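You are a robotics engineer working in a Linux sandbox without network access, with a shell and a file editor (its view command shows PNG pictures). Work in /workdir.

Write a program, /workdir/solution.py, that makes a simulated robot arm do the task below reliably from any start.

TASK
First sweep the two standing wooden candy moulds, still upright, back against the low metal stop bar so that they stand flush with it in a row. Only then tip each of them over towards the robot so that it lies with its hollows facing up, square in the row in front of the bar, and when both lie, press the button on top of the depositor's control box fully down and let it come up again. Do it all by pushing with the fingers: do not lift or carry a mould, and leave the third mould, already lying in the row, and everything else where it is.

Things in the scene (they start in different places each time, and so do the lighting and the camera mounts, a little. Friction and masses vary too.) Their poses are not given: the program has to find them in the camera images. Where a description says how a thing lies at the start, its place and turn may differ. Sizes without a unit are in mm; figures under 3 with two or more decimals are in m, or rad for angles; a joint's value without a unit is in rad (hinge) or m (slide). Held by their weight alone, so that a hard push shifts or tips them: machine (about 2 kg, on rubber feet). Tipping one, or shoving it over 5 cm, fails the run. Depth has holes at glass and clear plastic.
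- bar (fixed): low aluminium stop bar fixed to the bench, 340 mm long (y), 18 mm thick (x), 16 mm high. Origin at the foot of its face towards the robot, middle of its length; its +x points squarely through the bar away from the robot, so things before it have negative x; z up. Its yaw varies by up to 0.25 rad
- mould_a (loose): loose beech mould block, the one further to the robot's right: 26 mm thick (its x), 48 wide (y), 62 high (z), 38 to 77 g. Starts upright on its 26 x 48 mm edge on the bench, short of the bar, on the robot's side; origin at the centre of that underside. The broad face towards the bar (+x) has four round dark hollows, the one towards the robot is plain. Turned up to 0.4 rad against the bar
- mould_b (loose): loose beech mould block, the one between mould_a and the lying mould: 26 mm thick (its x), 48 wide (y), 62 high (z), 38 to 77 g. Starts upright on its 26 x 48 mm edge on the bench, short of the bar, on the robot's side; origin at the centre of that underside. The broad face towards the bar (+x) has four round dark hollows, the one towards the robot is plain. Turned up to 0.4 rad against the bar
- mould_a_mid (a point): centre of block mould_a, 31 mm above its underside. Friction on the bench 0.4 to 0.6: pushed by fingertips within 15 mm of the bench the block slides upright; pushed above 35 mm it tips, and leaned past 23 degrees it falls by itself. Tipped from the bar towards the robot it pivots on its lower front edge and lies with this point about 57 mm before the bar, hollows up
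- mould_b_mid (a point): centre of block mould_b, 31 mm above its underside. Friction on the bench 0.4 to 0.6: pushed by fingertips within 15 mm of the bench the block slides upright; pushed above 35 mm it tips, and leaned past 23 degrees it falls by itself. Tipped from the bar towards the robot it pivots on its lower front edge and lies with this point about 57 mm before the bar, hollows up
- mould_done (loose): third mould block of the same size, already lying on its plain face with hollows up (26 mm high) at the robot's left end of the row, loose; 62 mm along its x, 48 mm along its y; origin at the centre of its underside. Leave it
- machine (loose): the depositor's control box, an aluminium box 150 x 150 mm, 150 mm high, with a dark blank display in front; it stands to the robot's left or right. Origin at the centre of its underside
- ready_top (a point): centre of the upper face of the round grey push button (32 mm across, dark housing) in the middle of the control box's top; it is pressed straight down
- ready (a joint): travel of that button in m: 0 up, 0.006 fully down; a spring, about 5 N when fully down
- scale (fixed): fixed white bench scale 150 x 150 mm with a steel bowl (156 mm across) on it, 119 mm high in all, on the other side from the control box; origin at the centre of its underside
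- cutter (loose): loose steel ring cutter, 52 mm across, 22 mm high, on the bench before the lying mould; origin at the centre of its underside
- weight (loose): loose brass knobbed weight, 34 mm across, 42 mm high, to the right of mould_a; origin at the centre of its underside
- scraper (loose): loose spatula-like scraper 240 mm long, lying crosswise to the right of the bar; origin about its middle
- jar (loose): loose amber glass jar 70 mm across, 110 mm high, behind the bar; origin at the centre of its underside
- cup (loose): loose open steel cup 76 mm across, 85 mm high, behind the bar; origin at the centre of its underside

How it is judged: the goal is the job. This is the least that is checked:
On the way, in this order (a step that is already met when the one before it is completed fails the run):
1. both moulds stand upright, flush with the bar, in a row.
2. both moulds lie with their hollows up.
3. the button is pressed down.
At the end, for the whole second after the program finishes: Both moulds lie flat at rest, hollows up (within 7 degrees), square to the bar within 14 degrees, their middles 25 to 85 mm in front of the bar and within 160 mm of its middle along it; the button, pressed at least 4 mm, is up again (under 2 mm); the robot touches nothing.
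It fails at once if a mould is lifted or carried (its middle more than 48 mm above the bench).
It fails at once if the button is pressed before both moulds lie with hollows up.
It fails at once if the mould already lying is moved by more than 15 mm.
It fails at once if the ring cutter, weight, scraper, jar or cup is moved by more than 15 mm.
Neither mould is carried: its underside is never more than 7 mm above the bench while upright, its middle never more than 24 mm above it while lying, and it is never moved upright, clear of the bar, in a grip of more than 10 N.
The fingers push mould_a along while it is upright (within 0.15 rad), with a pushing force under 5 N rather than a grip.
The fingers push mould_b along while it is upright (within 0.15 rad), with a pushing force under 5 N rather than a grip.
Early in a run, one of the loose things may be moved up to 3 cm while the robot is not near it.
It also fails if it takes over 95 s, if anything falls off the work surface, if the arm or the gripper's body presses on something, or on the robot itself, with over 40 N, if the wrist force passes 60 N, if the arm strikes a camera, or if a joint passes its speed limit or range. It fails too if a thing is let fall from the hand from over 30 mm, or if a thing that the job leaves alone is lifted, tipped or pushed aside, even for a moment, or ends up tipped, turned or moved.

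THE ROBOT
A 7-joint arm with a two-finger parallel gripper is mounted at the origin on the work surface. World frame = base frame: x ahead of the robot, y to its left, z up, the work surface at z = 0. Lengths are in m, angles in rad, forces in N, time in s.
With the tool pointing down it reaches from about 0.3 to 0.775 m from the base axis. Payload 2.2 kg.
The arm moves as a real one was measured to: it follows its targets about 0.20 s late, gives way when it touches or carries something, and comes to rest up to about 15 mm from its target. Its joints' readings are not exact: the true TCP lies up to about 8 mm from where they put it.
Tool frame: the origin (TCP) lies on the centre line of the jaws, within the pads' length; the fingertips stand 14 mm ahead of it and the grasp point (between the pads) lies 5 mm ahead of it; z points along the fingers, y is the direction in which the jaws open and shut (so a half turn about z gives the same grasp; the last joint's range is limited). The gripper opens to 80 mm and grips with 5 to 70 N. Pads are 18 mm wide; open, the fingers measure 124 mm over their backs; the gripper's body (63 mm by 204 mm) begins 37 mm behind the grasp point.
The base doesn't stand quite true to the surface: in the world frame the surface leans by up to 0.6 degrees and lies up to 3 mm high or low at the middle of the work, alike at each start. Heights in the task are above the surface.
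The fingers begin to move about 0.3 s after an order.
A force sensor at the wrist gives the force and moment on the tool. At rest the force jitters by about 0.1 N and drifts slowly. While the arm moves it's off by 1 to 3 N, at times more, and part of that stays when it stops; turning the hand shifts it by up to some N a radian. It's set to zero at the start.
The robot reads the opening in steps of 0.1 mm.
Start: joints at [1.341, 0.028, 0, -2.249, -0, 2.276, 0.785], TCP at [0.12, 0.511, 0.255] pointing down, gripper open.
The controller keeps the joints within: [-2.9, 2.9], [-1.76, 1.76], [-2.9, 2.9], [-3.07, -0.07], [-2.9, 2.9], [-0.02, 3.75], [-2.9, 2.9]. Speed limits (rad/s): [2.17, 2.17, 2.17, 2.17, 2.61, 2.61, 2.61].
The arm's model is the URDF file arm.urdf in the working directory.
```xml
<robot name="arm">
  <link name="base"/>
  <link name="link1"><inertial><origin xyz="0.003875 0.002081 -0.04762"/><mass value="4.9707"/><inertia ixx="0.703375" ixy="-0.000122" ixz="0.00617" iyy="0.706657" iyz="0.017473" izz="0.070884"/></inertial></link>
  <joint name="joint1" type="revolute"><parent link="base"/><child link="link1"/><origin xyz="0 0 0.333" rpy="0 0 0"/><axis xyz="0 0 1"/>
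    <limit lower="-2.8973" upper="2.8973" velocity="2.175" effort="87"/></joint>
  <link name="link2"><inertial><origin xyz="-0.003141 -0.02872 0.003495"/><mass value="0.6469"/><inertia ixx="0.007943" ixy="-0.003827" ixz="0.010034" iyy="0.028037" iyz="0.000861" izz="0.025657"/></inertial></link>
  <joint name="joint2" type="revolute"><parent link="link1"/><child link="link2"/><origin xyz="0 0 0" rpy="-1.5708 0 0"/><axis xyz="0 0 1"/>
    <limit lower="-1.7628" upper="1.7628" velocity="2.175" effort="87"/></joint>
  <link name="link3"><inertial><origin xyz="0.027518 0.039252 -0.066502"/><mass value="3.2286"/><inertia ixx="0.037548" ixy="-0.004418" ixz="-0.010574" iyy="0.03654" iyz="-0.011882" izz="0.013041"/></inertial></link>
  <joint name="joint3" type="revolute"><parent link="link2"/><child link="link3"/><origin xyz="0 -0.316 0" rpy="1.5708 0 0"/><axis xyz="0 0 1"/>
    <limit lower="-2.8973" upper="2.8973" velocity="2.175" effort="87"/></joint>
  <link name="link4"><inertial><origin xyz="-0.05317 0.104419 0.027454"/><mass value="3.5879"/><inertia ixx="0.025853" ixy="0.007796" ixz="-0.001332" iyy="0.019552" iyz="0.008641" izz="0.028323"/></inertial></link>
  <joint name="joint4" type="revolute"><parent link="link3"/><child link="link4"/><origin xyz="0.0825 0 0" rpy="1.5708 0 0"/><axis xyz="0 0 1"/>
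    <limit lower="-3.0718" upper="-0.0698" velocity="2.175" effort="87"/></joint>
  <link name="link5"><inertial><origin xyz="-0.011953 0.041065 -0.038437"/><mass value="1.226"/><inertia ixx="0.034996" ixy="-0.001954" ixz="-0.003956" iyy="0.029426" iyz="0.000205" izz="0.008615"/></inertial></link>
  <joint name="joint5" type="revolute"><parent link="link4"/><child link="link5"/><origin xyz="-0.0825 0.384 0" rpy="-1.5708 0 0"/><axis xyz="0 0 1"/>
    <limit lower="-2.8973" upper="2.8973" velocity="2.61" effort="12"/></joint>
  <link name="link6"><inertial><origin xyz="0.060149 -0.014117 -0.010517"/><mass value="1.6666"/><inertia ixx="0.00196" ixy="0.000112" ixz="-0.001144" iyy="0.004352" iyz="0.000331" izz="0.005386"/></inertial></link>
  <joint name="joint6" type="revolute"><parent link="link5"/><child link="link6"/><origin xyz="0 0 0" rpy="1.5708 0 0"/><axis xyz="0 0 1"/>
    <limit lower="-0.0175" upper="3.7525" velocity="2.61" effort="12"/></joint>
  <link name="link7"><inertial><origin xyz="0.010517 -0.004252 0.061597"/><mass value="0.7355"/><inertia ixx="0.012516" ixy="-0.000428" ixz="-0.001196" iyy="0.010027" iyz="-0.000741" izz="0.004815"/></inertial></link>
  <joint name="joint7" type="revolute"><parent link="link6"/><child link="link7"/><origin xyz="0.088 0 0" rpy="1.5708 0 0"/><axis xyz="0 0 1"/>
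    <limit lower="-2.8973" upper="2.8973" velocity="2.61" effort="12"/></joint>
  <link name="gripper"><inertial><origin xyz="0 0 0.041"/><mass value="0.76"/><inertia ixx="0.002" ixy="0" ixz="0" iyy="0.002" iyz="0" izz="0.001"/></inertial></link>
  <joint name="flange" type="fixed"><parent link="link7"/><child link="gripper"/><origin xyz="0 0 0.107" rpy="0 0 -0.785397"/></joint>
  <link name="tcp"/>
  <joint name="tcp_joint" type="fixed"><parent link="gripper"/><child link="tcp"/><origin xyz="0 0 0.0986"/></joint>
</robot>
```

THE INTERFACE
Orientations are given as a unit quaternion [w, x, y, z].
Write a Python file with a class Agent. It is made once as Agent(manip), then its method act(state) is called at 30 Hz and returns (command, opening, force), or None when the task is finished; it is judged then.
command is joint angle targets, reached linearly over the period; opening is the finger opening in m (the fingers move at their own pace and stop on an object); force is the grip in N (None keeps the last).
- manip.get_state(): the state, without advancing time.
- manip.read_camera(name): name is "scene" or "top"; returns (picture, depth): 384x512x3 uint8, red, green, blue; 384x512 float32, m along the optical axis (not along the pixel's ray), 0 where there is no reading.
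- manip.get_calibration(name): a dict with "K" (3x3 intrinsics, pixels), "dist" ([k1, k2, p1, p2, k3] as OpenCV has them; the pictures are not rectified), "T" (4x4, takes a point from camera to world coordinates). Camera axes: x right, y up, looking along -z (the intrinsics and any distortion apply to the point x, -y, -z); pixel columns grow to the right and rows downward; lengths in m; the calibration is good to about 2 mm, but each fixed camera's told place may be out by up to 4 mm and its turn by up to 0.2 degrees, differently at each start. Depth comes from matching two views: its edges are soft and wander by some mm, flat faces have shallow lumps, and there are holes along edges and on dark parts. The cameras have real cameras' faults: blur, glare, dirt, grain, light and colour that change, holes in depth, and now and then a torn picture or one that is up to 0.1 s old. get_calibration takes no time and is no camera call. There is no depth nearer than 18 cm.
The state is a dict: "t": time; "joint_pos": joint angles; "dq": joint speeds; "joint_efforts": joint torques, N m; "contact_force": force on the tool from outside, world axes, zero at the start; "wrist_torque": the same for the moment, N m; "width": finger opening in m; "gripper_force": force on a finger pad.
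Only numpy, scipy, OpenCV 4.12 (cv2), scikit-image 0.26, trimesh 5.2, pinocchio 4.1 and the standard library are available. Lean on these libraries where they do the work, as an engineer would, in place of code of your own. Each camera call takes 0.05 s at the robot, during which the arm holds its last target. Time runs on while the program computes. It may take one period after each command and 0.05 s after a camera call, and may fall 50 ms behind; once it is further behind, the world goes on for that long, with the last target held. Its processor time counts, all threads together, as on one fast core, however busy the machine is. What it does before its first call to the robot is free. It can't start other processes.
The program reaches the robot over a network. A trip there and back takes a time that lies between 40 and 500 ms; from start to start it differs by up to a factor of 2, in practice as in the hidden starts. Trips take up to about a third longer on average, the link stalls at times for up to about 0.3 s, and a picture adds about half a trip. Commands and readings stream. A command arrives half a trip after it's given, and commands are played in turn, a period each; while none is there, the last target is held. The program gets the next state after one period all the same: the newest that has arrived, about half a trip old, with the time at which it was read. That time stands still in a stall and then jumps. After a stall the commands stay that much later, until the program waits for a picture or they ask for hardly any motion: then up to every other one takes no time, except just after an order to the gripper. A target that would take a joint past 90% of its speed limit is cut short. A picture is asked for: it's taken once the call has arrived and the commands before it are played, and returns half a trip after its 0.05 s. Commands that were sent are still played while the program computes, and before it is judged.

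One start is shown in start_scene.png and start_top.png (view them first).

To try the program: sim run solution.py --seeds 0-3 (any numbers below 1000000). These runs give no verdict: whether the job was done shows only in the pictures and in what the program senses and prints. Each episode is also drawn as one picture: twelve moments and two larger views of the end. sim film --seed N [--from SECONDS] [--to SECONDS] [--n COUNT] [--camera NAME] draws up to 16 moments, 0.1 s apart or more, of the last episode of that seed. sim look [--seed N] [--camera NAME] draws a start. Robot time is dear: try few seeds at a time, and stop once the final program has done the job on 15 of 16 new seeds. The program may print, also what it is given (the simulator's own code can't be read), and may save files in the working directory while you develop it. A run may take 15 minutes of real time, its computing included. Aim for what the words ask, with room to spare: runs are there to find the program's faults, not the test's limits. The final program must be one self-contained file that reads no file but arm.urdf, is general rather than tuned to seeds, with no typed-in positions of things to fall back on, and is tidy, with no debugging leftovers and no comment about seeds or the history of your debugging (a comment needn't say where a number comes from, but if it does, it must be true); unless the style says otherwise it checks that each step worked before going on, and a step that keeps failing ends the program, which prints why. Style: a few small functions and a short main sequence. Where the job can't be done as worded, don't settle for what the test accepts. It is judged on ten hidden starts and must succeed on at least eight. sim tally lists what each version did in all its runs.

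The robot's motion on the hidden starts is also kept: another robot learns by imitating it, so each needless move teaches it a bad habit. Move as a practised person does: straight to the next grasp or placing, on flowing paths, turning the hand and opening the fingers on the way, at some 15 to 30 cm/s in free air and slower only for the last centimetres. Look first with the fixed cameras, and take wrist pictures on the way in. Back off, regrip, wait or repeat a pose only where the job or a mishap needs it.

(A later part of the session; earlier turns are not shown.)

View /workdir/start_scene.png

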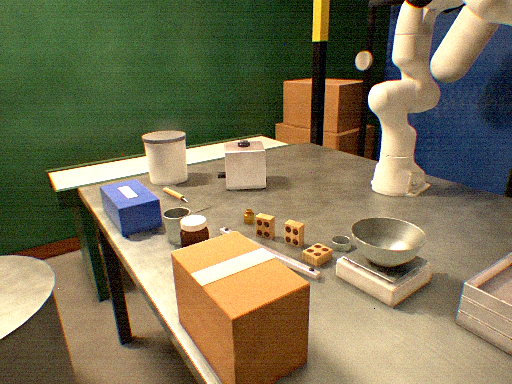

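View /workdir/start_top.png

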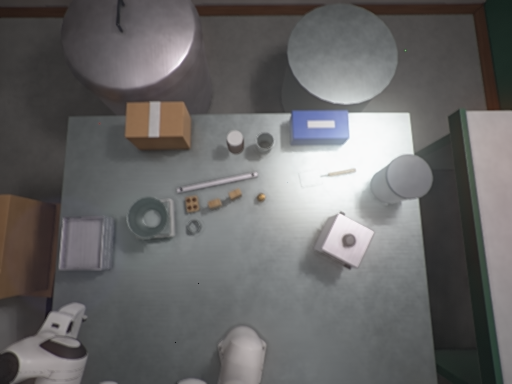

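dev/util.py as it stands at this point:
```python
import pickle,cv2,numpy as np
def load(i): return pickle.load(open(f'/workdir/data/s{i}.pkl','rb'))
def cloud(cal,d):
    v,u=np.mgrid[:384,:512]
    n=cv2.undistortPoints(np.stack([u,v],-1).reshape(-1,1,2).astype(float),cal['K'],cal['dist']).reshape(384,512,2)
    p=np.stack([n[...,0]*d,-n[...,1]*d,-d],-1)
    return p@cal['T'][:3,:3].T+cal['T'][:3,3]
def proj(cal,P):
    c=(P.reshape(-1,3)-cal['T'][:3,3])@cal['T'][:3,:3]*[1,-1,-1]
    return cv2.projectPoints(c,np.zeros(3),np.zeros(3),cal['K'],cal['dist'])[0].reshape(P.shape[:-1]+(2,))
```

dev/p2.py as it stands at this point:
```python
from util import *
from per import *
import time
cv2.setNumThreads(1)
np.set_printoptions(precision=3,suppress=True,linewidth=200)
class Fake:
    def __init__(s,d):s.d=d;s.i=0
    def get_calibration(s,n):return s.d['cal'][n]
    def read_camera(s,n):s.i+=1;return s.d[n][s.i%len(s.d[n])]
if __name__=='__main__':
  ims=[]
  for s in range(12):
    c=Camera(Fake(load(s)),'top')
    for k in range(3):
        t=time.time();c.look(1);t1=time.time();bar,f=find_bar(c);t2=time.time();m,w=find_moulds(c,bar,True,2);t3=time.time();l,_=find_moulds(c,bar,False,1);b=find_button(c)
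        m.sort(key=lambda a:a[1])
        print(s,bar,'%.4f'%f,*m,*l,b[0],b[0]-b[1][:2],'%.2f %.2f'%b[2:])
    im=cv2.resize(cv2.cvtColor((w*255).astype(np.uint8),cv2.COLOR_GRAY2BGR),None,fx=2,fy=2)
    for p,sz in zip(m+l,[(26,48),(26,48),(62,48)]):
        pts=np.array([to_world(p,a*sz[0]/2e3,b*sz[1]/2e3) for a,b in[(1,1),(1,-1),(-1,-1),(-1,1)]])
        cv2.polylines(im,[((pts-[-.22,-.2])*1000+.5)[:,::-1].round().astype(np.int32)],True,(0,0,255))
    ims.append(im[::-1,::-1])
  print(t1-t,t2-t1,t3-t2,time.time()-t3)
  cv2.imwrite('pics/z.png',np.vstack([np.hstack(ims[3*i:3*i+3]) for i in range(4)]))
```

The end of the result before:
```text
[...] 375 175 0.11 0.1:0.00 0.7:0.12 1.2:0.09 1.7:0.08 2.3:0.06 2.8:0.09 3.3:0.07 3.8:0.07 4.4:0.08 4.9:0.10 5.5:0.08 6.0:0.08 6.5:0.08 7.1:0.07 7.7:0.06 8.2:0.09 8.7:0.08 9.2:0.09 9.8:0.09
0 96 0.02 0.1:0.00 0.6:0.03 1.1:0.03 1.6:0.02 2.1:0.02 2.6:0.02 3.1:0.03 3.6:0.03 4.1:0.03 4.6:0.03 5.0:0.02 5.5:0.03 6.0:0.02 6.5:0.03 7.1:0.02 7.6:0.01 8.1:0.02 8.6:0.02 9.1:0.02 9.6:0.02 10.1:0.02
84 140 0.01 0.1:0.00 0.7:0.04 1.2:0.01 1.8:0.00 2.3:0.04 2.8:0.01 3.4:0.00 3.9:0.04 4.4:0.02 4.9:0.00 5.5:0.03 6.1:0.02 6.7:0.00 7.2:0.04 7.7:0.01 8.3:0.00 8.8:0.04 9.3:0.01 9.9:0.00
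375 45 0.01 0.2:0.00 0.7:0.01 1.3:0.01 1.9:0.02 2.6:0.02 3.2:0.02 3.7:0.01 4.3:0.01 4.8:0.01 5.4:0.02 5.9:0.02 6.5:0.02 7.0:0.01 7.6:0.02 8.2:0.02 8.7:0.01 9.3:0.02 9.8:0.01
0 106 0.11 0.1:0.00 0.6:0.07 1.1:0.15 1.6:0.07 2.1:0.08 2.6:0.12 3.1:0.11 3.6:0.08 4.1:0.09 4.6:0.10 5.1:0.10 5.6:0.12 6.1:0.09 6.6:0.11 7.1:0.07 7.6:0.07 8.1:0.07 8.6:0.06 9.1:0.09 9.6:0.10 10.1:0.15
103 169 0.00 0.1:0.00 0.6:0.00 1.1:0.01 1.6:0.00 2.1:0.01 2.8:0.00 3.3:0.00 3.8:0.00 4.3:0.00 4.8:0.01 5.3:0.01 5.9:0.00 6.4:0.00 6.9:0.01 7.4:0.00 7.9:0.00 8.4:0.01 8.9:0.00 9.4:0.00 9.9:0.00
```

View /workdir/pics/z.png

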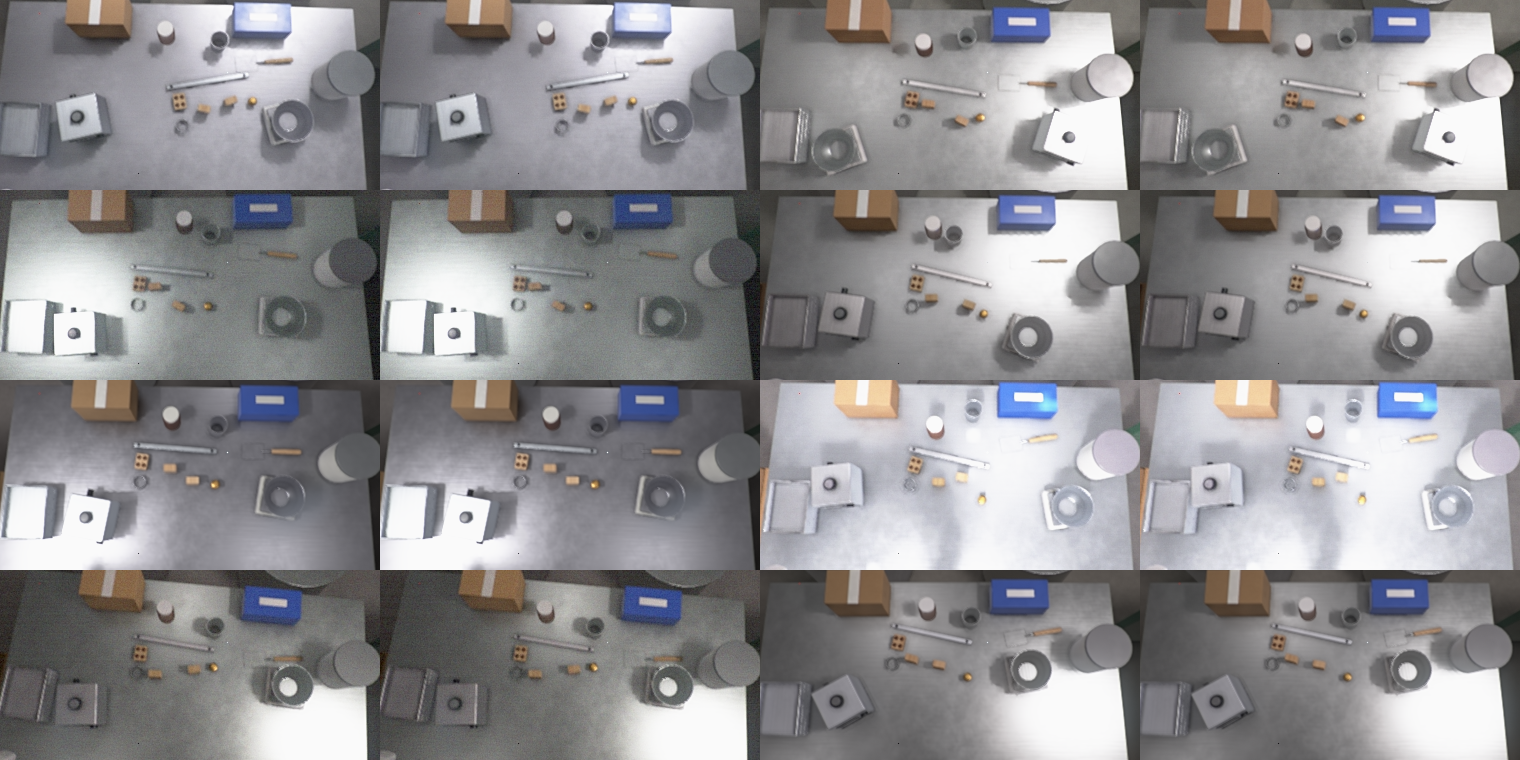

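```bash
cd /workdir; cat > solution.py <<'E'
"""Sweep two standing moulds against the bar, tip them over, then press the button.

The palm sits only 46 mm above the fingertips, lower than a mould is high.  So the hand
works lengthwise, jaws open along the push: leaning, the near pad sweeps a mould that
stands under the raised end of the palm; upright, the far pad pulls its top over.

A frame or a mould's place is (x, y, yaw); a hand pose is (x, y, z, yaw, lean) of the TCP.
"""
from collections import deque

import cv2
import numpy as np
import pinocchio as pin

RATE = 30
WORLD = np.zeros(3)
MOULD_THICK, MOULD_WIDE, MOULD_HIGH = 0.026, 0.048, 0.062
BAR_THICK, BAR_LONG, BAR_HIGH = 0.018, 0.340, 0.016
BOX_SIDE, BOX_HIGH, HOUSING_WIDE, BUTTON_HIGH = 0.150, 0.150, 0.048, 0.168
OPEN, SHUT, TIP_AHEAD = 0.080, 0.002, 0.014
NEAR_PAD, FAR_PAD, BOTH_PADS = -OPEN / 2, OPEN / 2, 0.0
SWEEP_LEAN, SWEEP_HEIGHT = 0.42, 0.020
OVER_MOULDS, OVER_BOX = 0.088, 0.205
LANE_PITCH = MOULD_WIDE + 0.018
FAST, NEAR, PUSH, CREEP = 0.28, 0.14, 0.06, 0.010
TRIES = 3


class Failure(Exception):
    """A step that cannot be completed."""


def to_world(frame, x, y):
    c, s = np.cos(frame[2]), np.sin(frame[2])
    return np.array([frame[0] + c * x - s * y, frame[1] + s * x + c * y])


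# ---------------------------------------------------------------- seeing

class Camera:
    """A fixed camera's latest view, as colour and as height above the bench."""

    def __init__(self, manip, name):
        self.manip, self.name, self.bench = manip, name, None
        calibration = manip.get_calibration(name)
        self.K, self.dist = calibration["K"], calibration["dist"]
        self.R, self.origin = calibration["T"][:3, :3] * [1, -1, -1], calibration["T"][:3, 3]
        pixels = np.mgrid[:384, :512][::-1].reshape(2, -1).T.astype(float)
        flat = cv2.undistortPoints(pixels[:, None], self.K, self.dist).reshape(384, 512, 2)
        self.rays = np.dstack([flat, np.ones((384, 512))]) @ self.R.T

    def look(self, count):
        colours, depths = zip(*(self.manip.read_camera(self.name) for _ in range(count)))
        with np.errstate(invalid="ignore"):
            depth = np.sum(depths, 0) / np.count_nonzero(depths, 0)
        self.points = self.rays * depth[..., None] + self.origin
        if self.bench is None:
            self.bench = fit_bench(self.points[::3, ::3].reshape(-1, 3))
        self.colour = np.mean(colours, 0, dtype=np.float32)
        self.height = np.float32(self.points @ np.r_[-self.bench[:2], 1] - self.bench[2])

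    def plan(self, frame, xs, ys, level):
        """Colour and height resampled on a grid that lies `level` above the bench."""
        def seen(x, y):
            p = to_world(frame, x, y)
            return (np.r_[p, np.r_[p, 1] @ self.bench + level] - self.origin) @ self.R

        first = seen(xs[0], ys[0])
        grid_to_ray = np.c_[seen(xs[0], ys[1]) - first, seen(xs[1], ys[0]) - first, first]
        u, v = cv2.initUndistortRectifyMap(self.K, self.dist, np.linalg.inv(grid_to_ray),
                                           np.eye(3), (len(ys), len(xs)), cv2.CV_32FC1)
        return (cv2.remap(self.colour, u, v, cv2.INTER_LINEAR),
                cv2.remap(self.height, u, v, cv2.INTER_NEAREST))


def fit_bench(points):
    """The plane z = a x + b y + c through the bench within the arm's reach."""
    points = points[(abs(points[:, 2]) < 0.025) & (np.hypot(points[:, 0] - 0.5, points[:, 1]) < 0.35)]
    for tolerance in (0.012, 0.007, 0.006):
        xy1 = np.c_[points[:, :2], np.ones(len(points))]
        plane = np.linalg.lstsq(xy1, points[:, 2], rcond=None)[0]
        points = points[abs(xy1 @ plane - points[:, 2]) < tolerance]
    return plane


def best_rectangle(score, xs, ys, size, yaws, rim):
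    """Place of the rectangle whose inside outscores its rim the most, and by how much."""
    step, half = xs[1] - xs[0], np.array(size) / 2
    nx, ny = np.ceil((half + np.sin(abs(yaws).max()) * half[::-1] + 1.5 * rim) / step).astype(int)
    x, y = np.mgrid[-nx:nx + 1, -ny:ny + 1] * step
    best = (-np.inf,)
    for yaw in yaws:
        c, s = np.cos(yaw), np.sin(yaw)
        outside = np.maximum(abs(c * x + s * y) - half[0], abs(c * y - s * x) - half[1])
        inner = np.clip(0.5 - outside / step, 0, 1)
        border = np.clip(0.5 - (outside - rim) / step, 0, 1) - inner
        fit = cv2.filter2D(np.float32(score), -1, np.float32(inner / inner.sum() - border / border.sum()),
                           borderType=cv2.BORDER_CONSTANT)
        i, j = np.unravel_index(fit.argmax(), fit.shape)
        best = max(best, (fit[i, j], xs[i], ys[j], yaw))
    return np.array(best[1:]), best[0]


def find_bar(top):
    """The bar's frame, from the long low ridge in the heights; None if there is none."""
    frame = WORLD
    for xs, ys, yaws in ((np.arange(0.35, 0.80, 0.004), np.arange(-0.40, 0.40, 0.004), np.linspace(-0.3, 0.3, 16)),
                         (np.arange(-0.03, 0.03, 0.001), np.arange(-0.21, 0.21, 0.001), np.linspace(-0.04, 0.04, 11))):
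        height = top.plan(frame, xs, ys, BAR_HIGH)[1]
        near_tall = cv2.dilate(np.uint8(height > 0.04), np.ones((5, 5))) > 0
        ridge = np.where(near_tall, 0, np.clip(np.nan_to_num(height), -0.005, BAR_HIGH))
        (x, y, yaw), fit = best_rectangle(ridge, xs, ys, (BAR_THICK, BAR_LONG), yaws, 0.010)
        frame = np.r_[to_world(frame, x, y), frame[2] + yaw]
    return np.r_[to_world(frame, -BAR_THICK / 2, 0), frame[2]] if fit > 0.004 else None


def find_moulds(top, bar, standing):
    """Places of the standing or the lying moulds in the bar's frame, from left to right."""
    deep, high = (MOULD_THICK, MOULD_HIGH) if standing else (MOULD_HIGH, MOULD_THICK)
    xs, ys = np.arange(-0.23, 0.04, 0.002), np.arange(-0.22, 0.22, 0.002)
    colour, height = top.plan(bar, xs, ys, high / 2)
    warmth = (colour[..., 0] - colour[..., 2]) / (colour.sum(2) + 30)
    warmth -= np.median(warmth)
    wood = warmth > max(0.4 * np.percentile(warmth, 98), 0.015)
    candidates = np.float32(wood & (abs(height - high) < 0.013))
    candidates[np.isnan(height) & wood] = 0.5
    moulds = []
    while True:
        rough, fit = best_rectangle(candidates, xs, ys, (deep, MOULD_WIDE), np.array([-0.3, 0, 0.3]), 0.004)
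        if fit < 0.3:
            return sorted(moulds, key=lambda place: -place[1])
        own = (abs(xs - rough[0]) < deep / 2 + 0.02), (abs(ys - rough[1]) < MOULD_WIDE / 2 + 0.02)
        near = np.ix_(*own)
        moulds.append(best_rectangle(warmth[near], xs[own[0]], ys[own[1]], (deep + 0.004 * standing, MOULD_WIDE),
                                     np.linspace(-0.7, 0.7, 29), 0.006)[0])
        candidates[np.ix_(abs(xs - rough[0]) < deep / 2 + 0.008, abs(ys - rough[1]) < MOULD_WIDE / 2 + 0.004)] = 0


def find_button(top):
    """The button's (x, y), from the dark ring on the box's square top; None if it is hidden."""
    xs, ys = np.arange(0.15, 0.72, 0.006), np.arange(-0.70, 0.70, 0.006)
    height = top.plan(WORLD, xs, ys, BOX_HIGH)[1]
    lid = np.where(np.isnan(height), 0.4, abs(height - BOX_HIGH - 0.005) < 0.02)
    box, fit = best_rectangle(lid, xs, ys, (BOX_SIDE, BOX_SIDE), np.arange(-0.8, 0.8, 0.2), 0.02)
    xs = np.arange(-60, 61) / 1000
    grey = top.plan(box, xs, xs, (BOX_HIGH + BUTTON_HIGH) / 2)[0].mean(2)
    radius = np.hypot(*np.mgrid[-34:35, -34:35]) / 1000
    ring = (radius > HOUSING_WIDE / 4) & (radius < HOUSING_WIDE / 2)
    rim = (radius >= HOUSING_WIDE / 2) & (radius < 0.034)
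    dark = cv2.filter2D(np.log(grey + 10), -1, rim / rim.sum() - ring / ring.sum())[35:-35, 35:-35]
    i, j = np.unravel_index(dark.argmax(), dark.shape)
    return to_world(box, xs[35 + i], xs[35 + j]) if fit > 0.45 and dark.max() > 0.08 else None


# ---------------------------------------------------------------- moving

def orientation(yaw, lean):
    """Jaws along `yaw`; fingers down, leaning forward by `lean`."""
    return pin.rpy.rpyToMatrix(0, -lean, yaw) @ np.array([[0, 1, 0], [1, 0, 0], [0, 0, -1.0]])


def hand_pose(frame, pad, x, y, z, lean=0.0):
    """The hand pose that puts the tip of `pad` at (x, y, z) in `frame`."""
    tcp = np.r_[to_world(frame, x, y), z] - orientation(frame[2], lean) @ [0, pad, TIP_AHEAD]
    return np.r_[tcp, frame[2], lean]


class Arm:
    """Follows rounded paths, making up for the joints' lag and friction."""

    LEAD = np.array([0.08, 0.14, 0.08, 0.14, 0.10, 0.08, 0.14])
    FRICTION = np.array([0.015, 0.016, 0.011, 0.019, 0.020, 0.020, 0.020])
    POSTURE = np.array([0, 0, 1.0, 0, 1.0, 0, 0])

    def __init__(self):
        self.model = pin.buildModelFromUrdf("arm.urdf")
        self.data, self.tcp = self.model.createData(), self.model.getFrameId("tcp")
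        self.state, self.opening = None, OPEN
        self.sense, self.trim = np.zeros(7), np.zeros(7)

    def start(self):
        self.q = np.array(self.state["joint_pos"])
        self.recent = deque([self.q], maxlen=18)
        placed = self.placement(self.q)
        self.pose = np.r_[placed.translation, np.arctan2(*placed.rotation[1::-1, 1]), 0]

    def placement(self, q):
        pin.framesForwardKinematics(self.model, self.data, q)
        return self.data.oMf[self.tcp].copy()

    def pad_position(self, frame, pad):
        """Where the joint readings put the tip of `pad` in `frame`."""
        tip = self.placement(np.array(self.state["joint_pos"])).act(np.array([0, pad, TIP_AHEAD]))
        return np.r_[to_world((0, 0, -frame[2]), *(tip[:2] - frame[:2])), tip[2]]

    def solve(self, pose):
        """Joint angles for `pose`, drifting towards an upright elbow and an untwisted wrist."""
        q, rotation = self.q, orientation(*pose[3:])
        for _ in range(3):
            placed = self.placement(q)
            error = np.r_[pose[:3] - placed.translation, pin.log3(rotation @ placed.rotation.T)]
            J = pin.computeFrameJacobian(self.model, self.data, q, self.tcp, pin.LOCAL_WORLD_ALIGNED)
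            inverse = J.T @ np.linalg.inv(J @ J.T + 1e-5 * np.eye(6))
            drift = -self.POSTURE * q * min(0.1, 10 * np.linalg.norm(error[:3]))
            q = q + inverse @ (error - J @ drift) + drift
        return q

    def command(self, pose):
        q = self.solve(pose)
        step, self.q, self.pose = q - self.q, q, pose
        self.recent.append(q)
        self.sense = np.clip(self.sense + np.clip(step / 0.002, -0.4, 0.4), -1, 1)
        self.trim = np.clip(self.trim + self.off_path() * 1.2 / RATE, -0.03, 0.03)
        target = q + self.LEAD * step * RATE + self.FRICTION * self.sense + self.trim
        return np.clip(target, self.model.lowerPositionLimit + 0.03, self.model.upperPositionLimit - 0.03)

    def off_path(self):
        """Joint error to the nearest point of the recent path, whatever the link's delay is."""
        errors = np.array(self.recent) - self.state["joint_pos"]
        return np.clip(errors[np.argmin((errors[:, :4] ** 2).sum(1))], -0.015, 0.015)

    def move(self, *legs, until=None):
        """Run through (pose, speed) legs with rounded corners; True if `until()` cut it short."""
        poses = np.array([self.pose] + [pose for pose, _ in legs])
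        lengths = np.linalg.norm(np.diff(poses, axis=0) * [1, 1, 1, 0.2, 0.2], axis=1)
        ticks = np.r_[0, np.cumsum(lengths / [speed for _, speed in legs])] * RATE
        window = np.hanning(17)[1:-1]
        times = np.arange(2 - len(window), ticks[-1] + len(window))
        path = [np.convolve(np.interp(times, ticks, axis), window / window.sum(), "valid") for axis in poses.T]
        for pose in np.transpose(path):
            yield self.command(pose)
            if until and until():
                return True
        return False

    def settle(self, seconds):
        for _ in range(round(seconds * RATE)):
            yield self.command(self.pose)

    def feel(self, direction, newtons, armed):
        """A test for a rise of `newtons` in the force along `direction`, once `armed()` holds."""
        before = deque(maxlen=8)

        def touched():
            force = self.state["contact_force"] @ direction
            if armed() and before:
                return force - np.median(before) > newtons
            before.append(force)
            return False
        return touched


# ---------------------------------------------------------------- the job

def sweep(arm, bar, mould, lane):
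    """Push a standing mould to the bar at y = `lane`; return the x at which the bar stopped the pad."""
    def pad(x, y, z=SWEEP_HEIGHT):
        return hand_pose(bar, NEAR_PAD, x, y, z, SWEEP_LEAN)

    x, y, yaw = mould
    slow_x = -MOULD_THICK - 0.011
    slope = np.clip((lane - y) / max(slow_x + MOULD_THICK / 2 - x, 0.01), -0.45, 0.45)
    behind = MOULD_THICK / 2 + 0.018 + 0.012 * abs(yaw)
    start = (x - behind, y - slope * behind)
    backwards = -np.array([np.cos(bar[2]), np.sin(bar[2]), 0])
    stopped = yield from arm.move(
        (pad(*start, OVER_MOULDS), FAST), (pad(*start), NEAR), (pad(slow_x, lane), PUSH),
        (pad(-MOULD_THICK + 0.020, lane), CREEP),
        until=arm.feel(backwards, 1.5, lambda: np.all(abs(arm.pad_position(bar, NEAR_PAD) - [-MOULD_THICK, lane, SWEEP_HEIGHT]) < 0.016)))
    return arm.pad_position(bar, NEAR_PAD)[0] if stopped else None


class Agent:
    def __init__(self, manip):
        cv2.setNumThreads(1)
        self.arm, self.top = Arm(), Camera(manip, "top")
        self.steps = self.job()

    def act(self, state):
        self.arm.state = state
        try:
            return next(self.steps), self.arm.opening, 10.0
        except StopIteration:
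            return None
        except Failure as failure:
            print("Stopped:", failure)
            return None

    def mark(self, name):
        pass

    def job(self):
        arm, top = self.arm, self.top
        arm.start()
        top.look(2)
        bar, button = find_bar(top), find_button(top)
        moulds = find_moulds(top, bar, True)
        print(bar, button, moulds)
        view = hand_pose(bar, NEAR_PAD, -0.22, moulds[0][1] + 0.03, OVER_BOX, SWEEP_LEAN * 0.7)
        yield from arm.move((view, FAST))
        yield from arm.settle(0.2)
        top.look(2)
        self.mark("view")
        moulds, done = find_moulds(top, bar, True), find_moulds(top, bar, False)
        print(moulds, done)
        limit, lanes = done[0][1], []
        for mould in moulds:
            limit = min(mould[1], limit - LANE_PITCH)
            lanes.append(limit)
        for mould, lane in zip(moulds, lanes):
            stop = yield from sweep(arm, bar, mould, lane)
            print("stop", stop, arm.state["t"])
            stop = -MOULD_THICK if stop is None else stop
            legs = [(hand_pose(bar, NEAR_PAD, stop - 0.018, lane, SWEEP_HEIGHT + 0.003, SWEEP_LEAN), NEAR)]
            if lane != lanes[-1]:
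                legs.append((hand_pose(bar, NEAR_PAD, stop - 0.03, lane, OVER_MOULDS, SWEEP_LEAN), FAST))
            yield from arm.move(*legs)
            self.mark("swept")
        face = stop + MOULD_THICK
        legs = []
        for lane in lanes[::-1]:
            if legs:
                legs.append((hand_pose(bar, FAR_PAD, face + 0.016, lanes[1] + 0.015, 0.054), NEAR))
            legs += [(hand_pose(bar, FAR_PAD, face + 0.016, lane, 0.041), NEAR),
                     (hand_pose(bar, FAR_PAD, face - 0.034, lane, 0.059), PUSH)]
        above = hand_pose(WORLD, BOTH_PADS, *button, OVER_BOX)
        yield from arm.move(*legs)
        self.mark("tipped")
        rise = arm.pose + 0.25 * (above - arm.pose)
        rise[2] = above[2] - 0.02
        arm.opening = SHUT
        yield from arm.move((rise, FAST), (above, FAST))
        top.look(2)
        self.mark("above")
        print(find_moulds(top, bar, True), find_moulds(top, bar, False))
        pressed = yield from arm.move(
            (hand_pose(WORLD, BOTH_PADS, *button, BUTTON_HIGH + 0.012), NEAR),
            (hand_pose(WORLD, BOTH_PADS, *button, BUTTON_HIGH - 0.04), 0.025),
            until=arm.feel(np.array([0, 0, 1]), 9, lambda: arm.pad_position(WORLD, BOTH_PADS)[2] < BUTTON_HIGH + 0.015))
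        print(pressed, arm.pad_position(WORLD, BOTH_PADS))
        yield from arm.move((above, NEAR))
        yield from arm.settle(0.3)
E
cat > dev/p2.py <<'E'
from util import *
import sys,glob;sys.path.insert(0,'/workdir')
from solution import *
import time
cv2.setNumThreads(1)
np.set_printoptions(precision=3,suppress=True,linewidth=220)
class Fake:
    def __init__(s,d):s.d=d;s.i=0
    def get_calibration(s,n):return s.d['cal'][n]
    def read_camera(s,n):s.i+=1;return s.d[n][s.i%len(s.d[n])]
def starts(): return [load(s) for s in range(12)]+[pickle.load(open(f,'rb')) for f in sorted(glob.glob('data/i*.pkl'))]
def draw(c,bar,m,l):
    xs, ys = np.arange(-0.23, 0.04, 0.001), np.arange(-0.22, 0.22, 0.001)
    im=c.plan(bar,xs,ys,.025)[0][...,::-1].astype(np.uint8).copy()
    for p,sz in zip(m+l+[(0.009,0,0)],[(26,48)]*len(m)+[(62,48)]*len(l)+[(18,340)]):
        pts=np.array([to_world(p,a*sz[0]/2e3,b*sz[1]/2e3) for a,b in[(1,1),(1,-1),(-1,-1),(-1,1)]])
        cv2.polylines(im,[((pts-[-.23,-.22])*1000)[:,::-1].round().astype(np.int32)],True,(255,0,0) if sz[0]==62 else (0,0,255))
    return im[::-1,::-1]
if __name__=='__main__':
  ims=[]
  for s,d in enumerate(starts()):
    c=Camera(Fake(d),'top')
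    for k in range(2):
        c.look(2);bar=find_bar(c);t=time.time();m=find_moulds(c,bar,True);l=find_moulds(c,bar,False);t=time.time()-t;b=find_button(c)
        print(s,bar,*m,'|',*l,b,'%.3f'%t)
    ims.append(draw(c,bar,m,l))
  cv2.imwrite('pics/z.png',np.vstack([np.hstack(ims[4*i:4*i+4]) for i in range(5)]))
E
python dev/p2.py
cat > dev/kin.py <<'E'
from p2 import *
import solution as S,io,contextlib
S.Arm.off_path=lambda s:np.zeros(7)
for s,d in enumerate(starts()):
    a=S.Agent(Fake(d));q=np.array([1.341,.028,0,-2.249,0,2.276,.785]);Q=[];C=[]
    with contextlib.redirect_stdout(io.StringIO()):
      while True:
        r=a.act(dict(t=0,joint_pos=q,contact_force=np.zeros(3),dq=np.zeros(7),width=.08))
        if r is None:break
        q=a.arm.q;Q.append(q);C.append(r[0])
    Q=np.array(Q);print(s,len(Q)/30,Q.min(0),Q.max(0),abs(np.diff(C,axis=0)).max(0)*30)
E
python dev/kin.py
```

View /workdir/pics/z.png

```text
0 [ 0.578 -0.031 -0.252] [-0.096  0.044 -0.4  ] [-0.07  -0.056  0.2  ] | [-0.054  0.11  -0.15 ] [ 0.42  -0.471] 0.070
0 [ 0.579 -0.032 -0.252] [-0.096  0.046 -0.4  ] [-0.072 -0.054  0.2  ] | [-0.056  0.112 -0.15 ] [ 0.42  -0.471] 0.064
1 [0.659 0.122 0.228] [-0.09   0.014  0.3  ] [-0.114 -0.084  0.7  ] | [-0.048  0.124  0.   ] [-0.082 -0.176 -0.3  ] [ 0.478 -0.467] 0.085
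1 [0.659 0.125 0.212] [-0.09   0.008  0.3  ] [-0.114 -0.09   0.7  ] | [-0.05  0.12  0.05] [ 0.478 -0.467] 0.063
2 [ 0.628 -0.116  0.028] [-0.078  0.014  0.1  ] [-0.132 -0.084 -0.25 ] | [-0.058  0.122  0.1  ] [-0.138 -0.158 -0.7  ] [0.517 0.356] 0.087
2 [ 0.628 -0.117  0.028] [-0.078  0.016  0.1  ] [-0.132 -0.082 -0.25 ] | [-0.06   0.122  0.05 ] [-0.138 -0.158 -0.7  ] [0.517 0.356] 0.085
3 [ 0.639  0.136 -0.116] [-0.13   0.066 -0.2  ] [-0.13  -0.078 -0.3  ] | [-0.054  0.132  0.05 ] [-0.096 -0.174 -0.1  ] [0.403 0.399] 0.092
3 [ 0.64   0.136 -0.108] [-0.13   0.066 -0.2  ] [-0.132 -0.078 -0.4  ] | [-0.054  0.132  0.05 ] [0.403 0.399] 0.072
4 [ 0.679  0.077 -0.196] [-0.066  0.038  0.45 ] [-0.088 -0.076  0.1  ] | [-0.054  0.13  -0.1  ] [ 0.446 -0.393] 0.067
4 [ 0.68   0.076 -0.196] [-0.068  0.038  0.45 ] [-0.088 -0.076 -0.1  ] | [-0.056  0.13  -0.1  ] [ 0.446 -0.393] 0.066
5 [ 0.633  0.07  -0.204] [-0.114  0.044 -0.3  ] [-0.09 -0.06 -0.4 ] | [-0.054  0.128  0.   ] [ 0.426 -0.281] 0.065
5 [ 0.636  0.08  -0.204] [-0.114  0.036 -0.3  ] [-0.09 -0.07 -0.4 ] | [-0.056  0.118  0.   ] [ 0.426 -0.282] 0.066
6 [ 0.695  0.049 -0.068] [-0.078  0.024  0.3  ] [-0.052 -0.06   0.1  ] | [-0.056  0.134  0.1  ] [-0.084 -0.178  0.3  ] [0.408 0.319] 0.085
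6 [ 0.695  0.047 -0.068] [-0.078  0.026  0.25 ] [-0.054 -0.058 -0.4  ] | [-0.058  0.138 -0.1  ] [-0.084 -0.176  0.25 ] [0.408 0.319] 0.084
7 [0.634 0.052 0.14 ] [-0.128  0.038 -0.25 ] [-0.066 -0.08  -0.3  ] | [-0.054  0.124 -0.1  ] [ 0.397 -0.443] 0.064
7 [0.634 0.053 0.14 ] [-0.128  0.036 -0.25 ] [-0.066 -0.08  -0.25 ] | [-0.054  0.122  0.1  ] [ 0.397 -0.443] 0.063
8 [ 0.62   0.062 -0.14 ] [-0.074  0.032 -0.25 ] [-0.114 -0.05   0.2  ] | [-0.06   0.122  0.05 ] [0.378 0.352] 0.062
8 [ 0.619  0.063 -0.14 ] [-0.074  0.032 -0.25 ] [-0.114 -0.05   0.2  ] | [-0.06   0.122  0.05 ] [0.378 0.352] 0.064
9 [ 0.618 -0.101  0.14 ] [-0.136  0.026 -0.2  ] [-0.08  -0.056  0.4  ] | [-0.06   0.126  0.05 ] [ 0.465 -0.46 ] 0.064
9 [ 0.617 -0.102  0.14 ] [-0.136  0.028 -0.25 ] [-0.078 -0.056  0.4  ] | [-0.058  0.126  0.05 ] [ 0.464 -0.46 ] 0.068
10 [ 0.623  0.045 -0.236] [-0.06   0.048  0.1  ] [-0.126 -0.046 -0.4  ] | [-0.056  0.12  -0.25 ] [0.415 0.339] 0.066
10 [ 0.622  0.044 -0.236] [-0.058  0.048  0.   ] [-0.126 -0.044 -0.4  ] | [-0.054  0.12  -0.2  ] [0.415 0.339] 0.063
11 [ 0.61   0.035 -0.172] [-0.104  0.05  -0.1  ] [-0.098 -0.1    0.4  ] | [-0.05  0.12  0.1 ] [-0.126 -0.164 -0.7  ] [0.44  0.317] 0.086
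11 [ 0.61   0.033 -0.172] [-0.104  0.052 -0.1  ] [-0.098 -0.098  0.4  ] | [-0.05   0.122  0.1  ] [0.44  0.317] 0.066
12 [ 0.601 -0.115  0.164] [-0.102  0.034 -0.3  ] [-0.086 -0.076  0.25 ] | [-0.06   0.128  0.05 ] [0.441 0.358] 0.065
12 [ 0.601 -0.114  0.18 ] [-0.102  0.034 -0.3  ] [-0.088 -0.074  0.25 ] | [-0.058  0.128  0.   ] [-0.096 -0.164  0.   ] [0.441 0.358] 0.086
13 [ 0.59  -0.019 -0.172] [-0.068  0.054  0.   ] [-0.112 -0.09  -0.25 ] | [-0.062  0.122  0.   ] [ 0.399 -0.462] 0.066
13 [ 0.59  -0.023 -0.172] [-0.07   0.058  0.   ] [-0.112 -0.084 -0.25 ] | [-0.062  0.126  0.05 ] [ 0.399 -0.462] 0.066
14 [ 0.616  0.05  -0.124] [-0.064  0.054  0.2  ] [-0.132 -0.052 -0.4  ] | [-0.058  0.12   0.   ] [0.375 0.381] 0.068
14 [ 0.617  0.049 -0.124] [-0.066  0.056  0.15 ] [-0.134 -0.052 -0.35 ] | [-0.06  0.12  0.  ] [0.375 0.381] 0.065
15 [ 0.588 -0.019 -0.228] [-0.104  0.052  0.25 ] [-0.094 -0.098 -0.1  ] | [-0.058  0.126  0.05 ] [0.423 0.369] 0.064
15 [ 0.587 -0.023 -0.236] [-0.104  0.056  0.3  ] [-0.094 -0.094  0.   ] | [-0.058  0.13   0.1  ] [0.423 0.368] 0.065
16 [ 0.66   0.054 -0.076] [-0.076  0.008  0.1  ] [-0.116 -0.088  0.1  ] | [-0.06   0.124 -0.1  ] [0.383 0.345] 0.067
16 [ 0.659  0.053 -0.076] [-0.076  0.008  0.1  ] [-0.116 -0.088  0.1  ] | [-0.06   0.124 -0.1  ] [0.383 0.345] 0.064
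17 [ 0.612 -0.01  -0.196] [-0.1    0.018  0.1  ] [-0.058 -0.07  -0.1  ] | [-0.05  0.13  0.  ] [0.485 0.416] 0.062
17 [ 0.611 -0.012 -0.212] [-0.1    0.018  0.2  ] [-0.056 -0.068  0.   ] | [-0.052  0.13   0.05 ] [0.485 0.415] 0.064
18 [ 0.658  0.051 -0.068] [-0.134  0.05   0.1  ] [-0.088 -0.1    0.25 ] | [-0.058  0.126  0.1  ] [-0.07  -0.176 -0.2  ] [0.377 0.361] 0.087
18 [ 0.657  0.053 -0.06 ] [-0.132  0.052  0.   ] [-0.088 -0.1    0.25 ] | [-0.054  0.126  0.2  ] [0.377 0.361] 0.069
19 [ 0.703  0.038 -0.22 ] [-0.114  0.052 -0.1  ] [-0.114 -0.06   0.   ] | [-0.058  0.122  0.   ] [0.426 0.356] 0.067
19 [ 0.703  0.04  -0.22 ] [-0.114  0.048 -0.1  ] [-0.114 -0.064  0.   ] | [-0.058  0.12   0.   ] [0.426 0.356] 0.066
0 26.433333333333334 [-0.808 -0.387 -0.412 -2.794 -1.932  2.239 -1.655] [ 1.341  0.631  0.075 -1.872  0.042  3.459  1.352] [1.205 1.252 1.523 1.019 3.255 1.178 2.931]
1 27.6 [-0.745 -0.27  -0.233 -2.683 -0.269  2.179 -1.589] [ 1.341  0.792  0.279 -1.705  0.171  3.322  0.785] [1.12  1.203 0.92  0.943 1.069 1.131 1.196]
2 27.7 [-0.984 -0.556 -0.318 -2.919 -0.291  2.244 -1.716] [ 1.341  0.766  0.569 -1.877  0.791  3.318  0.785] [1.922 1.371 1.959 0.935 3.08  1.062 2.786]
3 27.4 [ 0.117 -0.098 -0.53  -2.604 -0.73   2.277 -0.574] [ 1.341  0.791  0.093 -1.797  0.013  3.421  0.785] [0.827 0.89  0.922 1.117 1.124 1.121 0.976]
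4 26.6 [-0.678 -0.14  -0.307 -2.512 -0.402  2.277 -1.534] [ 1.341  0.829  0.007 -1.714  0.039  3.284  0.785] [0.55  0.936 0.391 1.002 0.499 1.121 0.647]
5 26.8 [-0.512 -0.186 -0.538 -2.576 -0.838  2.277 -1.394] [ 1.341  0.742  0.008 -1.905  0.037  3.368  0.785] [0.961 0.987 1.041 1.02  1.34  1.117 1.148]
6 25.266666666666666 [-0.015 -0.212 -0.182 -2.599 -0.286  2.277 -0.73 ] [ 1.341  0.834  0.117 -1.691 -0.     3.204  0.785] [0.706 1.045 0.31  1.025 0.463 1.152 0.738]
7 27.2 [-0.788 -0.349 -0.224 -2.766 -0.297  2.277 -1.656] [ 1.341  0.729  0.256 -1.946  0.079  3.447  0.785] [1.94  1.291 2.051 0.89  2.11  1.242 2.076]
8 26.0 [ 0.037 -0.257 -0.433 -2.666 -0.689  2.277 -0.62 ] [ 1.341  0.702  0.133 -1.995  0.007  3.441  0.785] [0.862 1.1   0.956 1.072 1.057 1.14  0.813]
9 27.2 [-0.751 -0.587 -0.466 -2.946 -0.289  2.203 -2.849] [ 1.341  0.733  0.462 -1.77   1.917  3.236  0.785] [3.38  1.743 3.436 1.846 8.051 1.121 7.611]
10 26.0 [ 0.038 -0.212 -0.622 -2.649 -0.614  2.277 -0.547] [ 1.341  0.72   0.12  -1.959  0.021  3.439  0.785] [0.815 0.99  0.829 1.137 0.68  1.113 0.527]
11 26.633333333333333 [-0.125 -0.266 -0.615 -2.674 -1.017  2.277 -0.7  ] [ 1.341  0.69   0.115 -2.021 -0.     3.465  0.785] [1.223 1.111 1.351 0.897 1.849 1.165 1.598]
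12 27.3 [-0.866 -0.648 -0.514 -2.989 -0.291  2.277 -2.794] [ 1.341  0.731  0.512 -1.953  1.817  3.204  0.785] [3.248 1.75  3.206 1.702 6.929 1.025 6.359]
13 27.233333333333334 [-0.815 -0.369 -0.489 -2.781 -0.854  2.269 -1.673] [ 1.341  0.65   0.038 -1.958  0.044  3.518  0.785] [1.258 1.228 1.443 0.872 1.737 1.174 1.462]
14 26.466666666666665 [ 0.005 -0.252 -0.441 -2.695 -0.629  2.277 -0.657] [ 1.341  0.702  0.13  -1.996  0.     3.495  0.785] [0.718 1.094 0.851 1.055 0.874 1.151 0.633]
15 26.9 [-0.264 -0.348 -0.397 -2.758 -1.896  2.277 -0.717] [ 1.341  0.648  0.132 -2.066 -0.     3.494  1.357] [1.626 1.208 1.71  0.912 2.907 1.179 2.619]
16 26.5 [-0.059 -0.269 -0.223 -2.669 -0.328  2.277 -0.755] [ 1.341  0.758  0.135 -1.861 -0.     3.384  0.785] [0.652 1.115 0.461 0.973 0.631 1.155 0.75 ]
17 25.866666666666667 [-0.151 -0.365 -0.589 -2.769 -0.977  2.228 -0.7  ] [ 1.341  0.673  0.101 -1.838 -0.     3.41   0.785] [1.713 1.225 1.905 0.903 2.424 1.163 2.184]
18 27.3 [-0.094 -0.222 -0.45  -2.619 -0.63   2.277 -0.784] [ 1.341  0.772  0.127 -1.831 -0.     3.345  0.785] [1.316 1.065 1.358 0.949 1.45  1.156 1.324]
19 27.133333333333333 [-0.012 -0.136 -0.34  -2.5   -0.404  2.277 -0.593] [ 1.341  0.884  0.107 -1.592  0.01   3.28   0.785] [0.541 0.896 0.474 1.152 0.507 1.125 0.487]
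```

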